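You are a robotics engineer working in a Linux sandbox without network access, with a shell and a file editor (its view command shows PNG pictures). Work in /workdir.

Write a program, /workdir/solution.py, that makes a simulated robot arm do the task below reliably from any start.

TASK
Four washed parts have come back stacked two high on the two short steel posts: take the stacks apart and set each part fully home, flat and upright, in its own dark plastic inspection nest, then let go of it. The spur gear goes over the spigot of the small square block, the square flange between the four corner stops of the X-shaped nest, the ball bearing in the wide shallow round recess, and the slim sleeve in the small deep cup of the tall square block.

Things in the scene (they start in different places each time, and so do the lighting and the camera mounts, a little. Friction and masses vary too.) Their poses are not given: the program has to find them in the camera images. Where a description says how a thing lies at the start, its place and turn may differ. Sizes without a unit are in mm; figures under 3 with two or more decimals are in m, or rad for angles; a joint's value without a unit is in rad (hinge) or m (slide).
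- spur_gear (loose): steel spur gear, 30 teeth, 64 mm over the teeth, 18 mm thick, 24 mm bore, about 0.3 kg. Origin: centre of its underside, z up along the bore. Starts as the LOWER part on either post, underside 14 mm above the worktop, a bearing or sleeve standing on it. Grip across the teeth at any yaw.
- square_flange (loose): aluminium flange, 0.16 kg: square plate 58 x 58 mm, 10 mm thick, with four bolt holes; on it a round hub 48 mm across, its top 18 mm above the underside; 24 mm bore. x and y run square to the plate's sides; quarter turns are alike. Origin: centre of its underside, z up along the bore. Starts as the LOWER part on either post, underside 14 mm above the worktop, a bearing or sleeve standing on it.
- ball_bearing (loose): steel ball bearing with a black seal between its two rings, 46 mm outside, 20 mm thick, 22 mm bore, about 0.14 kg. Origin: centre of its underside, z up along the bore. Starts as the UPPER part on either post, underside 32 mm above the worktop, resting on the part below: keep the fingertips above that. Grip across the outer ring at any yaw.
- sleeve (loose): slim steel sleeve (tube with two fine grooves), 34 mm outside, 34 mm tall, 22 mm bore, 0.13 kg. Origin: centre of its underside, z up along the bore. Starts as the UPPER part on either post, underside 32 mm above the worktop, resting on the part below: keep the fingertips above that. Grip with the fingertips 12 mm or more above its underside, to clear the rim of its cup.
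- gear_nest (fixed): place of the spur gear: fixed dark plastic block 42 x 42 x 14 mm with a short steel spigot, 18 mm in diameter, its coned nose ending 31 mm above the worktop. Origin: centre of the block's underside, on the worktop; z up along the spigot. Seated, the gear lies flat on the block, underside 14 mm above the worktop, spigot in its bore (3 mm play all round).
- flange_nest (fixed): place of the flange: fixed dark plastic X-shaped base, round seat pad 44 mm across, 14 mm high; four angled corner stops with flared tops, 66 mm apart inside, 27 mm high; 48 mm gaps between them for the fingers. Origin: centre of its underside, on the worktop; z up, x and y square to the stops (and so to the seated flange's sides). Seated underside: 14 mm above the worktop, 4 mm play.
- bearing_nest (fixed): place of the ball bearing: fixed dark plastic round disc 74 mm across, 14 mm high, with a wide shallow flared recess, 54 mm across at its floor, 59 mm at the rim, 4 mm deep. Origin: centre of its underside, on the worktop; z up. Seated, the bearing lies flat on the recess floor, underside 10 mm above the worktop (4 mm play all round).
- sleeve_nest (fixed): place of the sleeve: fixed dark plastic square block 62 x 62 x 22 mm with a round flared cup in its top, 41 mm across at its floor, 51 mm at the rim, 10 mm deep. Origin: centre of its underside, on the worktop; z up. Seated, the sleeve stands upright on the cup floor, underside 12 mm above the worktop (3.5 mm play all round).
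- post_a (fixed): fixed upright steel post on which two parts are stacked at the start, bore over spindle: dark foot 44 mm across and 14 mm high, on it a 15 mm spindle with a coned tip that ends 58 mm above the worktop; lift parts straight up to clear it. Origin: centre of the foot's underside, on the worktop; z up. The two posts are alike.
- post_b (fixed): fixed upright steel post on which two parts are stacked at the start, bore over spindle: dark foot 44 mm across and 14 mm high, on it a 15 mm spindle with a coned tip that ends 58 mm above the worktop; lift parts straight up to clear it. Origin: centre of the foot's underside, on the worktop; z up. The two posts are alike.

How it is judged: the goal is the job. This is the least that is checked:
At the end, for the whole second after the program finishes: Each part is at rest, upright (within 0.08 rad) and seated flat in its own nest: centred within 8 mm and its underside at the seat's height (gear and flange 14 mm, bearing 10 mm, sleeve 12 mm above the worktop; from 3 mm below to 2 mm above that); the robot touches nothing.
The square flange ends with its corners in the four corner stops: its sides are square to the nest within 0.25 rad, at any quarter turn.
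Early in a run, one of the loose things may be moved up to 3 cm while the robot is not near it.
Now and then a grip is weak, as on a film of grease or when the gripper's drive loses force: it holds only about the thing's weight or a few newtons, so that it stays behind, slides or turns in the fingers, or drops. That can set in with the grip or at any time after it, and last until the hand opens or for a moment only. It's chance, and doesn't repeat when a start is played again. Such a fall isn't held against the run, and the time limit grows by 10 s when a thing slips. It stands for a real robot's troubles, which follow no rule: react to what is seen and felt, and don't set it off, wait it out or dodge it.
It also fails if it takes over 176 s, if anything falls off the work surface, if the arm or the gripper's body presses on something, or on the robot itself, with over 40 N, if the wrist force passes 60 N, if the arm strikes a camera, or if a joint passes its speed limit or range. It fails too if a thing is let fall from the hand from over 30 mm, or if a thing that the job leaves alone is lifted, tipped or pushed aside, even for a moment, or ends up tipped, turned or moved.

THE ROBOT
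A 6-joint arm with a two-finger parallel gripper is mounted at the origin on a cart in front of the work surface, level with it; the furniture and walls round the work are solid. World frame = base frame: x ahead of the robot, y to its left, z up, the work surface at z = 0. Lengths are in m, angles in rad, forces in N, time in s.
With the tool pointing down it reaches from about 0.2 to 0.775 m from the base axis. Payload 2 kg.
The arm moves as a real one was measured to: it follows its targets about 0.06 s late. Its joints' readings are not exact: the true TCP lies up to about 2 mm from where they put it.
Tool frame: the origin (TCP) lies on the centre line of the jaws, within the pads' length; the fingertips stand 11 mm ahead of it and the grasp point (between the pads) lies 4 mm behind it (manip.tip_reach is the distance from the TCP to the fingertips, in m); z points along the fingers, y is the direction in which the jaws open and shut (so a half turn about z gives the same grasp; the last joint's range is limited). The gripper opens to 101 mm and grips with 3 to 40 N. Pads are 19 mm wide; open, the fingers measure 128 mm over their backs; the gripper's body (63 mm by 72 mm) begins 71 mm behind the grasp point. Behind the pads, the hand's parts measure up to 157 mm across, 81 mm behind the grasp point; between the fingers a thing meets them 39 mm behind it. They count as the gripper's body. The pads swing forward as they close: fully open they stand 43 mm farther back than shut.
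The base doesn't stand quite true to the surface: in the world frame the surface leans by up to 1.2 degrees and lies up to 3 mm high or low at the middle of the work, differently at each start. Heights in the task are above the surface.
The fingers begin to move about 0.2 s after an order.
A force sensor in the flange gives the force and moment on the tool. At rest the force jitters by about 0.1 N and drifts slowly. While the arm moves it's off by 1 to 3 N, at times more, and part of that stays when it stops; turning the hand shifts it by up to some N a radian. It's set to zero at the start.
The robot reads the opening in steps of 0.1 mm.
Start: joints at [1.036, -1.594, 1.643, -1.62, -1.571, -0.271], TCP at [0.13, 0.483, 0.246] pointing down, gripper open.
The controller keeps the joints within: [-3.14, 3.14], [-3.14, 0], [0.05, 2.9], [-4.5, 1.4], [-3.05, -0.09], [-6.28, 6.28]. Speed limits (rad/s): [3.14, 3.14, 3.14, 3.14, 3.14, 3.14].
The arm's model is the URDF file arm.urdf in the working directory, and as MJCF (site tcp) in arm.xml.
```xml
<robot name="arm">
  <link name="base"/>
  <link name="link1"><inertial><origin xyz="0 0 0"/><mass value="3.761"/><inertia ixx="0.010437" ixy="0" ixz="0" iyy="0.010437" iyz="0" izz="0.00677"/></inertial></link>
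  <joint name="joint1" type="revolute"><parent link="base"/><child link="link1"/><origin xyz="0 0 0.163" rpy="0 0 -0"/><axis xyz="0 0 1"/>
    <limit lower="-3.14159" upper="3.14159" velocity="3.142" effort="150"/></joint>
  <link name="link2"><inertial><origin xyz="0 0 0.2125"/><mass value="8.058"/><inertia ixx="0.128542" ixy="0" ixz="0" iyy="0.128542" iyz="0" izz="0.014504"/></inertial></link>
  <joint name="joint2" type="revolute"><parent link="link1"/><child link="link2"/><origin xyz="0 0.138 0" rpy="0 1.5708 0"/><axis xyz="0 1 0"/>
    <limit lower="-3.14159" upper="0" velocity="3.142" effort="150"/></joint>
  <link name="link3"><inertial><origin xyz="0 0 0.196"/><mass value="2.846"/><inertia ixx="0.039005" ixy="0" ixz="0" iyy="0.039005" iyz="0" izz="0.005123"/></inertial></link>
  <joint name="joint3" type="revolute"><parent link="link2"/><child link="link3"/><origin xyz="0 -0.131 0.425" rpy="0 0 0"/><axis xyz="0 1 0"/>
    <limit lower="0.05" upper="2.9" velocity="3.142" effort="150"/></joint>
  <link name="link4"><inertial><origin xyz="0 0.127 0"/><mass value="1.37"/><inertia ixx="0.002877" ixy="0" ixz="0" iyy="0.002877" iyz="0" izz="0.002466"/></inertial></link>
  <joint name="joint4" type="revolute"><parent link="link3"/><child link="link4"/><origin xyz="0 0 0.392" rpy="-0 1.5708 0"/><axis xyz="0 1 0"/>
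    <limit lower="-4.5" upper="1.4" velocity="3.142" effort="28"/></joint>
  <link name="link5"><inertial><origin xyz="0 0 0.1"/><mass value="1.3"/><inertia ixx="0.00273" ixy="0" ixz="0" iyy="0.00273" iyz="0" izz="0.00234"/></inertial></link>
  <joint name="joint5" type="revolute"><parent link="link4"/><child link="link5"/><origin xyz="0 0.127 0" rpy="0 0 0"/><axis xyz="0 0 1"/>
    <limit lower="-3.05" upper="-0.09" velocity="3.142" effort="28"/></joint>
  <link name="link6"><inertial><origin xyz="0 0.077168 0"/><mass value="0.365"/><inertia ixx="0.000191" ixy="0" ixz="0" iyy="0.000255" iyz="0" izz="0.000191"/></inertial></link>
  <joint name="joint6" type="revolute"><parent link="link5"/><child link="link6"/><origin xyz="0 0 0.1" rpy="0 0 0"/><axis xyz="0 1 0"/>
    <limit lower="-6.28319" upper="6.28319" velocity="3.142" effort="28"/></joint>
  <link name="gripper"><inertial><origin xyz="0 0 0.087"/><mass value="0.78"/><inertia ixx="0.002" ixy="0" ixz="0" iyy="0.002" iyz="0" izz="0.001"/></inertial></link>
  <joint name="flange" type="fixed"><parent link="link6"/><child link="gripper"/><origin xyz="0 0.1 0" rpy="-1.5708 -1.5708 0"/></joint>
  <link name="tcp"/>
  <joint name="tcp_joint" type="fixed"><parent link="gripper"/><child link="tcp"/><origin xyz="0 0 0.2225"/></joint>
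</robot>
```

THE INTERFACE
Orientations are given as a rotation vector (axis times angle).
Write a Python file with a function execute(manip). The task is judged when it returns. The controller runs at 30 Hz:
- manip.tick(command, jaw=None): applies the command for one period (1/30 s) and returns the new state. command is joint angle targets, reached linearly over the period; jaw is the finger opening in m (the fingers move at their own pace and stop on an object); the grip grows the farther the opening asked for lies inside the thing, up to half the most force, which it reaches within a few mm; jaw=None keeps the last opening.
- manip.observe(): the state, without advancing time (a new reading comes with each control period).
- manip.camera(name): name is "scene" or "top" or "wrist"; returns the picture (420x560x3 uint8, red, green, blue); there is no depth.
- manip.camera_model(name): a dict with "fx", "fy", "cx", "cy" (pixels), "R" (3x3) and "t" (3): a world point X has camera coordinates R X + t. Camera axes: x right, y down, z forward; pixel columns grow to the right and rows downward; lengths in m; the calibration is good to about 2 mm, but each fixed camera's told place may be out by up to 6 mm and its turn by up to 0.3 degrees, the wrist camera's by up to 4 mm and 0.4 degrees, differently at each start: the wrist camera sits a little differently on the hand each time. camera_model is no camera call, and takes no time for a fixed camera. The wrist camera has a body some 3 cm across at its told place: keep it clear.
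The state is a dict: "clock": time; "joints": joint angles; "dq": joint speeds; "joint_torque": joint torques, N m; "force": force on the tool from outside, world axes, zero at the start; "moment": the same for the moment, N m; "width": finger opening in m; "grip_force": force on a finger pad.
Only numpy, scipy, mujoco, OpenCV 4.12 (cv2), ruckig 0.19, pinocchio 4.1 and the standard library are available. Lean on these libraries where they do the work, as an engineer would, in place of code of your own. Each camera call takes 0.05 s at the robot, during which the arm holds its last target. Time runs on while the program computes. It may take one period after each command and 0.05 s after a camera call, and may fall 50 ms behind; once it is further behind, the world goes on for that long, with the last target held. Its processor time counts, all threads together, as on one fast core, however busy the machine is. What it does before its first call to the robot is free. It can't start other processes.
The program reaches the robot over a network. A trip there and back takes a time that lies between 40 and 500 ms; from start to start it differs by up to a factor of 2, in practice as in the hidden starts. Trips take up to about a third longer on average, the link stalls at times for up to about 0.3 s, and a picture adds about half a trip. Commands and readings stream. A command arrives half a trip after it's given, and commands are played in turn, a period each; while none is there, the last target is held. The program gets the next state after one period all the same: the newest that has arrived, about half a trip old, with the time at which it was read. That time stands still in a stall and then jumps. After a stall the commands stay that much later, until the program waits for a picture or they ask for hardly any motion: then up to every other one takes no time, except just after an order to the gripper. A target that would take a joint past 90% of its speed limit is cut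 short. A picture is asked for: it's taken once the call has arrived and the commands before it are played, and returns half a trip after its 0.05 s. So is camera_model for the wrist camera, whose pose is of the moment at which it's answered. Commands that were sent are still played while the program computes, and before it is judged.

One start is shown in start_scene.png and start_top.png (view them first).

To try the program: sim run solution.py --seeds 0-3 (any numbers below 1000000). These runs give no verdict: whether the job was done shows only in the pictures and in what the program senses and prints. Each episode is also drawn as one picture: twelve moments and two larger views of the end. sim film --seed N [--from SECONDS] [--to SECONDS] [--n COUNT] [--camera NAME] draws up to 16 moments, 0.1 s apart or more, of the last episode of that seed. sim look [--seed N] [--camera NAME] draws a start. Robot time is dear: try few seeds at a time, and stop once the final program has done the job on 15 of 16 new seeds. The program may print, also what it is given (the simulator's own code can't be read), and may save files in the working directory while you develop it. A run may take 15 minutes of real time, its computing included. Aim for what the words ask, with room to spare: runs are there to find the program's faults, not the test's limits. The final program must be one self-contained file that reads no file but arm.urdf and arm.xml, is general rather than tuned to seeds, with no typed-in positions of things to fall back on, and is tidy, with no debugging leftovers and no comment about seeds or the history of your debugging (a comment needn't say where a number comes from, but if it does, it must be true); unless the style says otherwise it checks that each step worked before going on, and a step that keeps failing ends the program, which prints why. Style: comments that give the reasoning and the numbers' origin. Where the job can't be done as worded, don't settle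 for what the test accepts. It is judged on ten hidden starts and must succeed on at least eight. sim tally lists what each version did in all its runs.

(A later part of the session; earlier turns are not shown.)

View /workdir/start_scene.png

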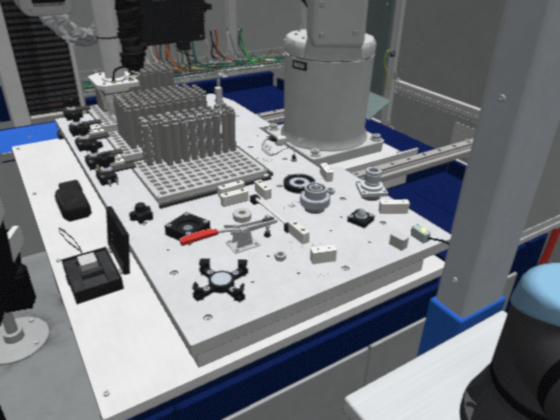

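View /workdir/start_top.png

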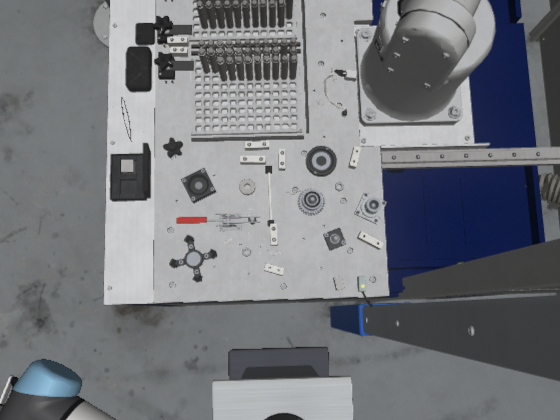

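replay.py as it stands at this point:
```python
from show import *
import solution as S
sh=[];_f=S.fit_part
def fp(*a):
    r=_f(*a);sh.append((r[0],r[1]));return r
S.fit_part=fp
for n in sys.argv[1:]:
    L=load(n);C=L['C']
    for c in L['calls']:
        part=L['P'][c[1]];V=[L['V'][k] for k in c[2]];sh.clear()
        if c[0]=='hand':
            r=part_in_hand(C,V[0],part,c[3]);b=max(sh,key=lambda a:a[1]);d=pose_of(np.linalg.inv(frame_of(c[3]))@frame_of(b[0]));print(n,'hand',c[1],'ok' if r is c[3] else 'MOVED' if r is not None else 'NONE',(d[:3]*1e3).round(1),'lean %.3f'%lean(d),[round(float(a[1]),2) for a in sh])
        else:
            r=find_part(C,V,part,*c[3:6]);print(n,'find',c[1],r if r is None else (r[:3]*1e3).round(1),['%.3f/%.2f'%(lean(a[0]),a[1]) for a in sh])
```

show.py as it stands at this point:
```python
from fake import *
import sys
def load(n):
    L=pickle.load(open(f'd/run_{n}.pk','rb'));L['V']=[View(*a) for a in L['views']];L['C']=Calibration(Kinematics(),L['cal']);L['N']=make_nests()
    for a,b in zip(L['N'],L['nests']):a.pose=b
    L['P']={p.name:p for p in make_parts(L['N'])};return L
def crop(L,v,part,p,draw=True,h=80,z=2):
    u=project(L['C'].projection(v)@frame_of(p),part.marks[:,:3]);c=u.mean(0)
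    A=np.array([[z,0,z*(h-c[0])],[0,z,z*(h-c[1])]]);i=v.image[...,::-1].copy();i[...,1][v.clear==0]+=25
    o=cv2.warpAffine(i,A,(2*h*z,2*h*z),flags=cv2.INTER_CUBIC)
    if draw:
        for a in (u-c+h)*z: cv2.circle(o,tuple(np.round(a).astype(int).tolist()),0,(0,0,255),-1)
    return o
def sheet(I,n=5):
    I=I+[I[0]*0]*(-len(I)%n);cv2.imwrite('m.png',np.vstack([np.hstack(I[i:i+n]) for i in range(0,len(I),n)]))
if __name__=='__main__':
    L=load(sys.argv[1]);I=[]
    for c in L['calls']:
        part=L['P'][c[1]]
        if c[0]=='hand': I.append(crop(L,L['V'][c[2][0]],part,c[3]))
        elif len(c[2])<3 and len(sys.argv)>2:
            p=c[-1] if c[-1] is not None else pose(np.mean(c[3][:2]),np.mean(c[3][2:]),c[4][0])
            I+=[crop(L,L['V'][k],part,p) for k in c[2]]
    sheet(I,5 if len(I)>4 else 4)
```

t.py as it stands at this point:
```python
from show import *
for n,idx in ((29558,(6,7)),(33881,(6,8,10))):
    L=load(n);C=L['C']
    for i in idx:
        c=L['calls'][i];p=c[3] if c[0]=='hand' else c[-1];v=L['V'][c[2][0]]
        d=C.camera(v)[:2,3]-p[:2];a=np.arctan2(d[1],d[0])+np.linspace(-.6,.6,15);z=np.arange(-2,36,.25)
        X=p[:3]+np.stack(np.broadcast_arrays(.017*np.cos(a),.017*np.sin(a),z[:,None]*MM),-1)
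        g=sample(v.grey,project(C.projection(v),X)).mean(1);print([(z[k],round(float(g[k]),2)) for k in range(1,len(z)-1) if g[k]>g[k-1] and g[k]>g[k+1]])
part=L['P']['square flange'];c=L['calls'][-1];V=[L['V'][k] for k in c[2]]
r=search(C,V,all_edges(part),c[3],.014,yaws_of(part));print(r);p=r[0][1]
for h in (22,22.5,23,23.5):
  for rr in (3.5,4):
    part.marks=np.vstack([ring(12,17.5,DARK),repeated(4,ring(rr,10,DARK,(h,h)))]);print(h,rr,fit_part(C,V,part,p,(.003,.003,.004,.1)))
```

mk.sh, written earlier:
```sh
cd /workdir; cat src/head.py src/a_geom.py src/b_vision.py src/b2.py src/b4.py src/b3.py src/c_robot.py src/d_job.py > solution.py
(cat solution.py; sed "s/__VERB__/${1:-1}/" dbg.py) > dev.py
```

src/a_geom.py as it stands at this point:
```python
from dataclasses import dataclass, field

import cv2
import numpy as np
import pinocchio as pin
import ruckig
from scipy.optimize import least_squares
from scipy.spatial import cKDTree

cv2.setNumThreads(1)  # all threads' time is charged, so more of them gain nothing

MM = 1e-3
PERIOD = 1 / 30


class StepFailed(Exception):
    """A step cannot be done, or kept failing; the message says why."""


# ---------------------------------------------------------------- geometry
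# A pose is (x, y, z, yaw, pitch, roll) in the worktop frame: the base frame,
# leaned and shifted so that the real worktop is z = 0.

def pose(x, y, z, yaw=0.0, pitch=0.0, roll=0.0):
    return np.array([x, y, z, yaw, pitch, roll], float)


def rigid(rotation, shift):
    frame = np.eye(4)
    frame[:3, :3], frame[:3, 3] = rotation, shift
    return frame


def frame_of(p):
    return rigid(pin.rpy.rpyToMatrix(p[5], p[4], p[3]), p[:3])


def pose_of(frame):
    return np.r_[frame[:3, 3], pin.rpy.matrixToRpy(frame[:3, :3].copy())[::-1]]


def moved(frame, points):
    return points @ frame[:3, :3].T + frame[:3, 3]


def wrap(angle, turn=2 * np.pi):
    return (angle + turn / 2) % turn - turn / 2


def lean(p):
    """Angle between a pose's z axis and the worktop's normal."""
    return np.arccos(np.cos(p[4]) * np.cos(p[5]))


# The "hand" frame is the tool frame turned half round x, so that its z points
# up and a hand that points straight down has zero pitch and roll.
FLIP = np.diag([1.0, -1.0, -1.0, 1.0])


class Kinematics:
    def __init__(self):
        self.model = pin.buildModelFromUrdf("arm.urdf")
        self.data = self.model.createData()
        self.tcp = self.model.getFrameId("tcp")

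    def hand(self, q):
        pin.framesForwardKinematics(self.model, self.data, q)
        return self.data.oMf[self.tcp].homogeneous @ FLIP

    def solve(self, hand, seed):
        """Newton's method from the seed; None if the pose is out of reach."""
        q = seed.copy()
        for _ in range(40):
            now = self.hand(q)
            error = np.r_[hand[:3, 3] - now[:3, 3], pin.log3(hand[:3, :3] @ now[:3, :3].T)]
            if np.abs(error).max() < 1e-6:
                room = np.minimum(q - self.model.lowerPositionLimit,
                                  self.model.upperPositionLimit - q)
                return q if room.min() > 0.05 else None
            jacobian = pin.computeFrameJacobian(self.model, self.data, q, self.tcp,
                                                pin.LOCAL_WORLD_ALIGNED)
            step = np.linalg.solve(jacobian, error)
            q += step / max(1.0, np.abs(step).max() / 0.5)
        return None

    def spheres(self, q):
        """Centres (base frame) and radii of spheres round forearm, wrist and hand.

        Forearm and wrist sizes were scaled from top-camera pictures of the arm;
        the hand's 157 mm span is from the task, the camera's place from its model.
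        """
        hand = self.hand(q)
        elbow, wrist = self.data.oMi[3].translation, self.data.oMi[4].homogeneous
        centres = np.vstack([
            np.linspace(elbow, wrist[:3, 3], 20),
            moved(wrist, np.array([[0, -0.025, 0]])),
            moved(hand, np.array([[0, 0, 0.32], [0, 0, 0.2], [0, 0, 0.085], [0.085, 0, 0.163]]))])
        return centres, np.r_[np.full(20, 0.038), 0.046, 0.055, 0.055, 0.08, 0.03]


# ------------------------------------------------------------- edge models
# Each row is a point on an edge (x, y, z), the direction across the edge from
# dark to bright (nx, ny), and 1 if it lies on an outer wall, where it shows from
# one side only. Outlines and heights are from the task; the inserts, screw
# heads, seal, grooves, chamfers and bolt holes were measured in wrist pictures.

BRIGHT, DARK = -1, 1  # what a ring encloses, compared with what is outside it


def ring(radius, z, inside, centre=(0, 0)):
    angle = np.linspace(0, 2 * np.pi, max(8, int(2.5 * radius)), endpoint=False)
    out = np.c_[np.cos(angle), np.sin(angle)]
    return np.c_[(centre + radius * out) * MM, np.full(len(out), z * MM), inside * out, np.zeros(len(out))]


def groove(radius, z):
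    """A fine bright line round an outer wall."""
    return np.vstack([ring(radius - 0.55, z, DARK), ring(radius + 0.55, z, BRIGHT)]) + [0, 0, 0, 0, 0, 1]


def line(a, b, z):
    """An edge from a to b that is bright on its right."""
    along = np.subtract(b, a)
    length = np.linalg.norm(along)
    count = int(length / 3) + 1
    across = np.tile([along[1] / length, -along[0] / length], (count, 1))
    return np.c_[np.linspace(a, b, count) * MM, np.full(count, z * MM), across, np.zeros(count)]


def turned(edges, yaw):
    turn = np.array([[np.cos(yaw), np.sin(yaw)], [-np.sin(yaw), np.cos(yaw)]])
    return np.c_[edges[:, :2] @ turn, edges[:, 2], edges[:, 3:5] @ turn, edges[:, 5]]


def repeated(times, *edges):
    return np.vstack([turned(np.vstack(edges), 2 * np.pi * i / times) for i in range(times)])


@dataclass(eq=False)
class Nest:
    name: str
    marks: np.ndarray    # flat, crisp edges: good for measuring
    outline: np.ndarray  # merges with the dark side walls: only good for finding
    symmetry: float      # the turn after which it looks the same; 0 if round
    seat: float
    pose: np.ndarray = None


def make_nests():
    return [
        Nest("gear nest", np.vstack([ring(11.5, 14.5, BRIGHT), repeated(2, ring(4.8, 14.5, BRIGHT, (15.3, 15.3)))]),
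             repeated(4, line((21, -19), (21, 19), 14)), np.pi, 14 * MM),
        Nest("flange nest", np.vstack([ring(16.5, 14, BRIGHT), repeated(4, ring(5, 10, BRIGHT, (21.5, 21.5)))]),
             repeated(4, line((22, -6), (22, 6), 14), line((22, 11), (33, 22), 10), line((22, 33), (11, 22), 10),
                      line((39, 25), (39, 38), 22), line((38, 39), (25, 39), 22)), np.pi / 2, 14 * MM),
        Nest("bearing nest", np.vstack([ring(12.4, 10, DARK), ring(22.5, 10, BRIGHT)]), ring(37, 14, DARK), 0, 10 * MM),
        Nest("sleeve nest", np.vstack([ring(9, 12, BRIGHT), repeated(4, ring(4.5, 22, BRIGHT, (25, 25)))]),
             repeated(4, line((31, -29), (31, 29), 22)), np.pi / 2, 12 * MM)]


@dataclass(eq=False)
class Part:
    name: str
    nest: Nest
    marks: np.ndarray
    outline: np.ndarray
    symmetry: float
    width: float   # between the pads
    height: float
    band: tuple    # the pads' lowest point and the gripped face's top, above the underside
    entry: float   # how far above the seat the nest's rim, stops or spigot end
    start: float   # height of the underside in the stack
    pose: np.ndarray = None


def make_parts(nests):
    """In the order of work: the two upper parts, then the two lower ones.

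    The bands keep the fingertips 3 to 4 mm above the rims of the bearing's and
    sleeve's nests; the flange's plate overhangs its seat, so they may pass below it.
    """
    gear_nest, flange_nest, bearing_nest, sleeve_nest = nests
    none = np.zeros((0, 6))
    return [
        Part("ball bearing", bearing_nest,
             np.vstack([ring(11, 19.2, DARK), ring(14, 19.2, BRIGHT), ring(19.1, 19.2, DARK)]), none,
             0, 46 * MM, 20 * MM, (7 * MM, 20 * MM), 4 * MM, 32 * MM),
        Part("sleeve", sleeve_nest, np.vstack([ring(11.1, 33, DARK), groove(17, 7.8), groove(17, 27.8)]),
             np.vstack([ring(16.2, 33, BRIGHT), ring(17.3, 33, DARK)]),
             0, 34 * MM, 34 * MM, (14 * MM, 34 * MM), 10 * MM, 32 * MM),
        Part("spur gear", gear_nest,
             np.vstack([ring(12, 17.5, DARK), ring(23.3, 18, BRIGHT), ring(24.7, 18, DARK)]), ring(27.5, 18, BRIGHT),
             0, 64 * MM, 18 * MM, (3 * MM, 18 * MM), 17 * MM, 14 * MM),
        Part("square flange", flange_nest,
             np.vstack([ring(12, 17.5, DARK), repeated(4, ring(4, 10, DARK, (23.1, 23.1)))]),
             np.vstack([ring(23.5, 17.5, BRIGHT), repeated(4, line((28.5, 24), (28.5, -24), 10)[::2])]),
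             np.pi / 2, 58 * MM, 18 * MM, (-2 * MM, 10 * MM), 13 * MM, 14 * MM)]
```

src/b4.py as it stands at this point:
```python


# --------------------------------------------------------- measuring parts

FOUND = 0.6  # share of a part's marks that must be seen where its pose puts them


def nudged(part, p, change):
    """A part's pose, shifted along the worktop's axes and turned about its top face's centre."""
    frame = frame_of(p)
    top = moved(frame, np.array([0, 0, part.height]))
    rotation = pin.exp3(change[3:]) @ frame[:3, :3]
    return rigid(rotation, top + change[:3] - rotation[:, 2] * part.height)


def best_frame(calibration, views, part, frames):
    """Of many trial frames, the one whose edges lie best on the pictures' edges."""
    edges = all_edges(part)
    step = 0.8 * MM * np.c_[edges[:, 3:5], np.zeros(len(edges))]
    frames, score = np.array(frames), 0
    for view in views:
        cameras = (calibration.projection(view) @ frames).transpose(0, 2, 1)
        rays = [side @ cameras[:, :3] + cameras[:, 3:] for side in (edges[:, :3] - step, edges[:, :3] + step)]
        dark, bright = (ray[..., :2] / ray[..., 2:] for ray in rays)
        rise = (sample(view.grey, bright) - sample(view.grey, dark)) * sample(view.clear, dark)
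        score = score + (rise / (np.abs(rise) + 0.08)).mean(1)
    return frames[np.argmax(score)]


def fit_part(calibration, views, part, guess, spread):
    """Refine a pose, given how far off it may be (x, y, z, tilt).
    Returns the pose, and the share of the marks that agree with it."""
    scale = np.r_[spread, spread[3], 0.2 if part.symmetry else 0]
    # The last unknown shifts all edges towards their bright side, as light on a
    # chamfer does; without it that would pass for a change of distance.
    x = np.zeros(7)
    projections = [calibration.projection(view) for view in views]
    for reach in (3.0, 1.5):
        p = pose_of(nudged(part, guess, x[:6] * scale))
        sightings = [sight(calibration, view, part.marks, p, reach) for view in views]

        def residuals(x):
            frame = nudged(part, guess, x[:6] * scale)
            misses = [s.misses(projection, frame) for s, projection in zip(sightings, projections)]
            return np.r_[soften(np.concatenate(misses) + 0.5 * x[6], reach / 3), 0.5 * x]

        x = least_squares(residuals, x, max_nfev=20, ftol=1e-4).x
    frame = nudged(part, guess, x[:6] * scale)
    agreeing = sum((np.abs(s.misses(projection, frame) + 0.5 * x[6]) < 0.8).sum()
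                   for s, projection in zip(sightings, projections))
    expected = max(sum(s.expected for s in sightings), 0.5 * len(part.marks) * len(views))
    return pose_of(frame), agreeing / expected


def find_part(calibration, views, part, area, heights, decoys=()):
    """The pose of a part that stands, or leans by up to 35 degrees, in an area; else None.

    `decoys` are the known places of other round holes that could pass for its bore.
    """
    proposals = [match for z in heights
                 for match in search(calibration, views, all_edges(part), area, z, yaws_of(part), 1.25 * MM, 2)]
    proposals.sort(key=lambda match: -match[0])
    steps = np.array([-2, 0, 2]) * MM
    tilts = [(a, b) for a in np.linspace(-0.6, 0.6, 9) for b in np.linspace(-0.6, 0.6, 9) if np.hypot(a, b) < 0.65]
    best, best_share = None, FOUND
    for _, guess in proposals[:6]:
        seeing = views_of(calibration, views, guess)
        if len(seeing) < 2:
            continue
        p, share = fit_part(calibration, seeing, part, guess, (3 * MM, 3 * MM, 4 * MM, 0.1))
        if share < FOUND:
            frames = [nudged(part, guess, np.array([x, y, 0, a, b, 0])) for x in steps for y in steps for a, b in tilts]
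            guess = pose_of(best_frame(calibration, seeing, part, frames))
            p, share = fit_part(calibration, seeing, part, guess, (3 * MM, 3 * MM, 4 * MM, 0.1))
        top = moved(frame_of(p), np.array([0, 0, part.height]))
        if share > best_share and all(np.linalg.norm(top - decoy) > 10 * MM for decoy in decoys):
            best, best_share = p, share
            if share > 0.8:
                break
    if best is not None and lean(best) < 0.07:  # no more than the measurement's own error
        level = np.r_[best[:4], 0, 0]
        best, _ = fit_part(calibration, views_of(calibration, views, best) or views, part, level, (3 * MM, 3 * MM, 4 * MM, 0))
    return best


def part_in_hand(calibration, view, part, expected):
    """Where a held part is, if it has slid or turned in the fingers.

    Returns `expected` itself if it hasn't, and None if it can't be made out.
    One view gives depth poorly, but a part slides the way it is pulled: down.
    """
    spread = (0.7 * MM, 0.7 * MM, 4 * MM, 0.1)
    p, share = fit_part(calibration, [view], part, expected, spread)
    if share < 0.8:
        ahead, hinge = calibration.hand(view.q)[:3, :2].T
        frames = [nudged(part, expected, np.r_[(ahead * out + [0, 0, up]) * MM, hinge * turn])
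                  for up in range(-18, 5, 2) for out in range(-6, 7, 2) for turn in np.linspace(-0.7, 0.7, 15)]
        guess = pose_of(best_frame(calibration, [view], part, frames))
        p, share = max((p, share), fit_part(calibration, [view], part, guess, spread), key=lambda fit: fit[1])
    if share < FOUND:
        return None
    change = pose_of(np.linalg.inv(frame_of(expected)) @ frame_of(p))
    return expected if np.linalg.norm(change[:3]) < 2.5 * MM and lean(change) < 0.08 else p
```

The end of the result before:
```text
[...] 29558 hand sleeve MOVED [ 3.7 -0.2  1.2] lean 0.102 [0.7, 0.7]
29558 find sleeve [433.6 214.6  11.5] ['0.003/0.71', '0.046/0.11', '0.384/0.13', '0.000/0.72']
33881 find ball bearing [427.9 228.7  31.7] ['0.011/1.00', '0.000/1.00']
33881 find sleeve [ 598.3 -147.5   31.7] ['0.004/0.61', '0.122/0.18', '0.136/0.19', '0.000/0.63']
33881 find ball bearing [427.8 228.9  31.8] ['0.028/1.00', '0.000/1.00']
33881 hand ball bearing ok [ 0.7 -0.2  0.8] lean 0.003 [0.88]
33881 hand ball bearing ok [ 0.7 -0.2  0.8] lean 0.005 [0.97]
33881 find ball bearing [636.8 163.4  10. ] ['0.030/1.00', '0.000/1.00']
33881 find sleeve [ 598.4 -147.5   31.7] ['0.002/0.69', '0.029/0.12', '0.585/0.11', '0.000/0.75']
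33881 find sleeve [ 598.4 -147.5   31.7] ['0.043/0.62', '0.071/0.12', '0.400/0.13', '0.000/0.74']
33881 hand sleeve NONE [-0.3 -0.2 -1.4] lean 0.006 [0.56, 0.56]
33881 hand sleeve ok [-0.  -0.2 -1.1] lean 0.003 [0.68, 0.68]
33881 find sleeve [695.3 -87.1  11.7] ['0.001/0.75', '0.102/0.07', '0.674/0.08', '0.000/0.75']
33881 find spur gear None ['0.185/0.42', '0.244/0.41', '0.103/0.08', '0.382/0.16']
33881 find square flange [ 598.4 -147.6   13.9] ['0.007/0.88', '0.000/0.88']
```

```bash
cd /workdir; sed -i 's/radius - 0.55/radius - 0.7/; s/radius + 0.55/radius + 0.7/' src/a_geom.py; sh mk.sh; python3 replay.py 29558 33881 | grep sleeve; cat > t.py <<'E'
from show import *
L=load(33881);C=L['C'];c=L['calls'][6];part=L['P'][c[1]];v=L['V'][c[2][0]]
s=sight(C,v,part.marks,c[-1],1.5);print(s.expected,len(s.points),len(part.marks));print(s.misses(C.projection(v),frame_of(c[-1])).round(1))
E
python3 t.py
```

```text
29558 find sleeve [682.8 -98.   31.8] ['0.008/0.63', '0.089/0.22', '0.261/0.22', '0.000/0.63']
29558 find sleeve [682.8 -97.9  32. ] ['0.008/0.76', '0.082/0.11', '0.571/0.12', '0.000/0.76']
29558 hand sleeve ok [-0.6  0.1 -1.9] lean 0.005 [0.62, 0.63]
29558 hand sleeve ok [-0.1 -0.1 -0.9] lean 0.003 [0.66, 0.66]
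29558 find sleeve [433.5 217.1  11.3] ['0.002/0.78', '0.031/0.09', '0.458/0.11', '0.000/0.78']
29558 hand sleeve MOVED [3.2 0.2 0.5] lean 0.095 [0.71, 0.71]
29558 hand sleeve MOVED [3.2 0.1 0.5] lean 0.094 [0.71, 0.71]
29558 find sleeve [433.9 215.   11.1] ['0.003/0.77', '0.007/0.10', '0.559/0.13', '0.000/0.76']
29558 hand sleeve MOVED [ 3.9 -0.   0.9] lean 0.113 [0.71, 0.71]
29558 hand sleeve MOVED [ 3.8 -0.   1. ] lean 0.112 [0.72, 0.72]
29558 find sleeve [433.6 214.4  11.4] ['0.000/0.77', '0.049/0.09', '0.408/0.14', '0.000/0.78']
29558 hand sleeve MOVED [ 3.6 -0.1  0.7] lean 0.105 [0.71, 0.71]
29558 hand sleeve MOVED [ 3.6 -0.2  0.7] lean 0.105 [0.71, 0.71]
29558 find sleeve [433.6 214.7  11.3] ['0.002/0.77', '0.181/0.10', '0.381/0.13', '0.000/0.77']
33881 find sleeve [ 598.3 -147.5   31.7] ['0.002/0.62', '0.120/0.17', '0.139/0.19', '0.000/0.64']
33881 find sleeve [ 598.4 -147.5   31.6] ['0.003/0.76', '0.030/0.11', '0.598/0.12', '0.000/0.75']
33881 find sleeve [ 598.4 -147.5   31.6] ['0.054/0.61', '0.020/0.10', '0.564/0.12', '0.000/0.74']
33881 hand sleeve NONE [-0.6 -0.  -2.7] lean 0.003 [0.54, 0.56]
33881 hand sleeve ok [-0.2 -0.1 -1.7] lean 0.006 [0.67, 0.67]
33881 find sleeve [695.4 -87.   11.4] ['0.003/0.74', '0.045/0.10', '0.720/0.07', '0.000/0.74']
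80 74 195
[ 0.1  0.3  0.2  0.3  0.4  0.3  0.3  0.5  0.1  0.4  0.3  0.1  0.5  0.2  0.1  0.1  0.3  0.1  0.2  0.5  0.4  0.2  0.4  0.4  0.3  0.  -0.1 -0.1 -0.2  0.   0.1  0.1  0.2
  0.   0.1 -0.  -0.1  0.  -0.1 -0.4 -0.2 -0.3 -0.3 -0.  -0.2 -0.  -0.1 -0.1 -0.2 -0.2 -0.4 -0.2 -0.2 -0.1 -0.1 -0.2 -0.  -0.3 -0.4 -0.2 -0.2  0.  -0.1 -0.  -0.1  0.1
 -0.1  0.3  0.2  0.3  0.1  0.3  0.1 -0.3]
```

```bash
cd /workdir; sed -i 's/radius - 0.7/radius - 0.6/; s/radius + 0.7/radius + 0.6/' src/a_geom.py; sed -i 's/0.5 \* len(part.marks) \* len(views)/0.5 * (part.marks[:, 5] == 0).sum() * len(views)/' src/b4.py; sh mk.sh; python3 replay.py 33881 | grep sleeve; cat >> dev.py <<'E'
_cg=Job.check_grip
Job.check_grip=lambda s,p,a:(_cg(s,p,a),None)[1]
E
sim run dev.py --seeds 0-1
```

```text
33881 find sleeve [ 598.3 -147.5   31.7] ['0.004/0.79', '0.118/0.24', '0.137/0.26', '0.000/0.82']
33881 find sleeve [ 598.4 -147.5   31.7] ['0.002/0.81', '0.000/0.92']
33881 find sleeve [ 598.4 -147.5   31.7] ['0.047/0.71', '0.041/0.12', '0.504/0.10', '0.000/0.90']
33881 hand sleeve ok [-0.2 -0.1 -1.3] lean 0.001 [0.83]
33881 hand sleeve ok [-0.1 -0.1 -1.2] lean 0.002 [1.0]
33881 find sleeve [695.3 -87.1  11.6] ['0.003/0.94', '0.000/0.94']
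seed 0: stopped at 176.01 s: out of time (176.01 s, 4.32 s of it while the program computed)
  peaks (forces smoothed over 0.04 s; joint_speed as a share of its limit): {'wrist_N': 13.87, 'joint_speed': 0.59}
  printed:
    29.9 cal [11.7  0.4  3.   2.7  5.1  5.4 -0.9 -2.5 -0.  -1.7  0.2 -2.9  0.3  1.1  0.9  0.6  1.3 -2.7  1.6  1.4] [array([ 0.4695, -0.2177,  2.5439]), array([0.4021, 0.2282, 1.1801]), array([ 0.4948, -0.115 , -0.0052]), array([ 0.5904, -0.0936,  0.1754])]
    29.9  find ball bearing [ 0.6545  0.1617  0.0316  0.0001 -0.      0.    ]
    29.9  find sleeve [ 0.6853 -0.0936  0.0316  0.     -0.      0.    ]
    36.1  find ball bearing [ 0.6544  0.1616  0.0319 -0.0002  0.      0.    ]
    36.1  plan ball bearing [ 0.654  0.162  0.044 -2.356 -0.087] c0.0   [ 0.495 -0.115  0.022 -2.885 -0.087] c0.2  
    51.1  felt [-1.0261  1.0438  5.9055] 2.5 0.003
    55.2  find ball bearing [ 0.495  -0.1149  0.0101 -0.0004  0.      0.    ]
    55.2 ball bearing: seated, 0.2 mm off centre
    58.2  find sleeve [ 0.6854 -0.0935  0.0316 -0.      0.      0.    ]
    58.2  plan sleeve [ 0.685 -0.093  0.053 -1.833  0.   ] c0.0   [ 0.59  -0.094  0.033 -1.919  0.   ] c0.0  
    72.1  felt [-1.7778 -0.1624  6.0306] 1.9 0.003
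    76.3  find sleeve [ 0.5905 -0.0937  0.0117  0.     -0.      0.    ]
    76.3 sleeve: seated, 0.1 mm off centre
    79.4  find spur gear [ 0.6853 -0.0934  0.0116 -0.0004  0.      0.    ]
    79.4  plan spur gear [ 0.682 -0.096  0.019 -2.618 -0.611] c7.0 T  [ 0.469 -0.222  0.021 -1.645 -0.611] c40.3 T 
    95.7  inhand [-0.0014  0.     -0.003   0.0002 -0.0146 -0.0249]
    97.9  inhand [-0.0007 -0.0007 -0.0027 -0.0002  0.0177 -0.0185]
    109.0  felt None 0.0 0.003
    113.3  find spur gear [ 0.4679 -0.2197  0.012  -0.0041  0.0664 -0.1247]
    113.3 spur gear: not seated, found [-2. -2. -2.] mm from its seat
    113.3  plan spur gear [ 0.468 -0.223  0.02  -1.515 -0.734] c26.8 T  [ 0.469 -0.222  0.021 -1.645 -0.611] c40.1 T 
    129.7  inhand [-0.002  -0.0001 -0.0028  0.0001  0.0904 -0.0019]
    130.9  inhand [-0.0016  0.0003 -0.0031  0.0006  0.0802  0.0151]
    143.5  felt [-0.288   0.7395  6.0416] 2.4 0.003
    147.8  find spur gear [ 0.4694 -0.2161  0.0117 -0.0029 -0.0771  0.0761]
    147.8 spur gear: not seated, found [-0.  2. -2.] mm from its seat
    147.8  plan spur gear [ 0.467 -0.22   0.018 -2.112 -0.506] c244.3 T  [ 0.469 -0.222  0.021 -1.645 -0.611] c40.2 T 
    163.9  inhand [-0.0001 -0.0023 -0.003   0.0013 -0.1284  0.0311]
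    165.3  inhand [-0.0005 -0.002  -0.0023  0.0035 -0.1126 -0.0624]
    175.9 d/run_32184.pk
seed 1: ran (112.59 s, 4.11 s of it while the program computed)
  peaks (forces smoothed over 0.04 s; joint_speed as a share of its limit): {'wrist_N': 9.27, 'joint_speed': 0.57}
  printed:
    25.8 cal [-2.7 17.5 -0.3  2.3  0.9  4.2  3.6 -2.   0.1  1.6  4.5 -0.1  1.9 -2.5 -1.8  0.1  2.  -3.5  1.5 -0.6] [array([0.396 , 0.1699, 0.0446]), array([ 0.5762, -0.2039, -0.0572]), array([ 0.6607, -0.1005, -0.0446]), array([ 0.4459, -0.077 ,  0.5761])]
    25.8  find ball bearing [ 0.5636 -0.071   0.0319  0.     -0.      0.    ]
    25.8  find sleeve [ 0.6038  0.1831  0.032   0.     -0.      0.    ]
    31.7  find ball bearing [ 0.5635 -0.0711  0.0321 -0.0003  0.      0.    ]
    31.7  plan ball bearing [ 0.563 -0.071  0.043 -2.356  0.   ] c0.0   [ 0.661 -0.101  0.021 -2.401  0.   ] c0.0  
    44.9  felt [-1.6641  0.292   5.9666] 2.5 0.003
    48.4  find ball bearing [ 0.6608 -0.1005  0.0101 -0.0004  0.      0.    ]
    48.4 ball bearing: seated, 0.0 mm off centre
    51.0  find sleeve [ 0.6018  0.1793  0.0325 -0.0031  0.0549 -0.1117]
    51.0  plan sleeve [ 0.603  0.182  0.055 -2.366 -0.292] c0.0   [ 0.446 -0.077  0.035 -2.304 -0.175] c0.0  
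    60.2  inhand [ 0.0097  0.013   0.0043 -0.0049  0.5329 -0.0651]
    62.1  inhand [0.0141 0.0117 0.0078 0.0771 0.6109 0.1266]
    66.1  felt [-0.2427  2.0043  5.939 ] 3.3 0.003
    69.7  find sleeve [ 0.4479 -0.0744  0.0114 -0.      0.      0.    ]
    69.7 sleeve: seated, 3.3 mm off centre
    72.5  find spur gear [ 0.6036  0.1831  0.0142 -0.0001  0.      0.    ]
    72.5  plan spur gear [ 0.604  0.183  0.015 -2.094  0.   ] c0.1   [ 0.396  0.17   0.015 -2.05   0.   ] c0.0  
    88.3  felt [-0.9241  0.4115  6.8967] 2.4 0.003
    91.7  find spur gear [ 0.3958  0.1699  0.0139 -0.0001  0.      0.    ]
    91.7 spur gear: seated, 0.1 mm off centre
    94.4  find square flange [ 0.5636 -0.0711  0.0142  0.2722 -0.      0.    ]
    94.4  plan square flange [ 0.564 -0.072  0.015 -1.299 -0.262] c0.2   [ 0.576 -0.205  0.015 -1.628 -0.262] c0.1  
    107.7  felt [-1.4426  0.7688  6.9329] 2.2 0.003
    111.2  find square flange [ 0.5764 -0.2038  0.0131 -0.0581  0.      0.    ]
    111.2 square flange: seated, 0.2 mm off centre
    111.2 All four parts are seated.
    111.2 d/run_34344.pk
seed 0 drawn, picture: /workdir/pics/film_14_0.png
seed 1 drawn, picture: /workdir/pics/film_14_1.png
2 run
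```

```bash
cd /workdir; python3 replay.py 32184 34344 | grep -v bearing; cat > t.py <<'E'
from show import *
I=[]
for n,idx in ((32184,(10,11,12,13,16)),(34344,(6,10,11,12,13,15,16))):
    L=load(n)
    for i in idx:
        c=L['calls'][i];part=L['P'][c[1]]
        p=c[3] if c[0]=='hand' else c[-1] if c[-1] is not None else pose(np.mean(c[3][:2]),np.mean(c[3][2:]),c[4][0])
        I+=[crop(L,L['V'][k],part,p,False,66,3) for k in c[2]]
sheet(I,4)
E
python3 t.py
```

View /workdir/m.png

```text
32184 find sleeve [685.3 -93.6  31.6] ['0.011/0.83', '0.000/0.83']
32184 find sleeve [685.4 -93.5  31.6] ['0.005/0.90', '0.000/0.91']
32184 hand sleeve ok [ 0.  -0.1 -0.6] lean 0.003 [0.92]
32184 hand sleeve ok [ 0.1 -0.1 -0.4] lean 0.005 [0.92]
32184 find sleeve [590.5 -93.7  11.7] ['0.001/0.96', '0.000/0.94']
32184 find spur gear [685.3 -93.4  11.6] ['0.046/0.64', '0.132/0.12', '0.548/0.15', '0.000/0.63']
32184 hand spur gear MOVED [ 1.2 -0.8 -3. ] lean 0.029 [0.89]
32184 hand spur gear MOVED [ 0.7 -0.7 -2.7] lean 0.026 [0.89]
32184 find spur gear [ 467.9 -219.7   12. ] ['0.141/0.81']
32184 hand spur gear MOVED [-0.3 -1.8 -3. ] lean 0.090 [0.62, 0.3]
32184 hand spur gear MOVED [-0.2 -1.6 -3.1] lean 0.082 [0.62, 0.33]
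32184 find spur gear [ 469.4 -216.1   11.7] ['0.108/0.82']
32184 hand spur gear MOVED [ 2.4  1.  -2.8] lean 0.132 [0.89]
32184 hand spur gear MOVED [ 2.  -0.3 -2.3] lean 0.129 [0.84]
34344 find sleeve [603.8 183.1  32. ] ['0.006/0.79', '0.047/0.20', '0.406/0.19', '0.000/0.80']
34344 find sleeve [601.8 179.3  32.5] ['0.124/0.71', '0.080/0.24', '0.566/0.22']
34344 hand sleeve MOVED [-15.5  -2.1   6.3] lean 0.537 [0.55, 0.78]
34344 hand sleeve MOVED [-18.2   2.7   7.8] lean 0.622 [0.67, 0.96]
34344 find sleeve [447.9 -74.4  11.4] ['0.008/0.88', '0.000/0.86']
34344 find spur gear [603.6 183.1  14.2] ['0.015/0.81', '0.000/0.81']
34344 hand spur gear ok [ 0.6 -0.2 -0.5] lean 0.006 [0.72, 0.71]
34344 hand spur gear ok [ 0.6 -0.1 -0.3] lean 0.009 [0.7, 0.7]
34344 find spur gear [395.8 169.9  13.9] ['0.024/0.83', '0.000/0.82']
34344 find square flange [563.6 -71.1  14.2] ['0.009/0.90', '0.000/0.90']
34344 hand square flange ok [-0.3  0.4 -2.2] lean 0.037 [0.77, 0.81]
34344 hand square flange ok [-0.7 -0.  -2.1] lean 0.052 [0.75, 0.73]
34344 find square flange [ 576.4 -203.8   13.1] ['0.036/0.94', '0.000/0.84']
```

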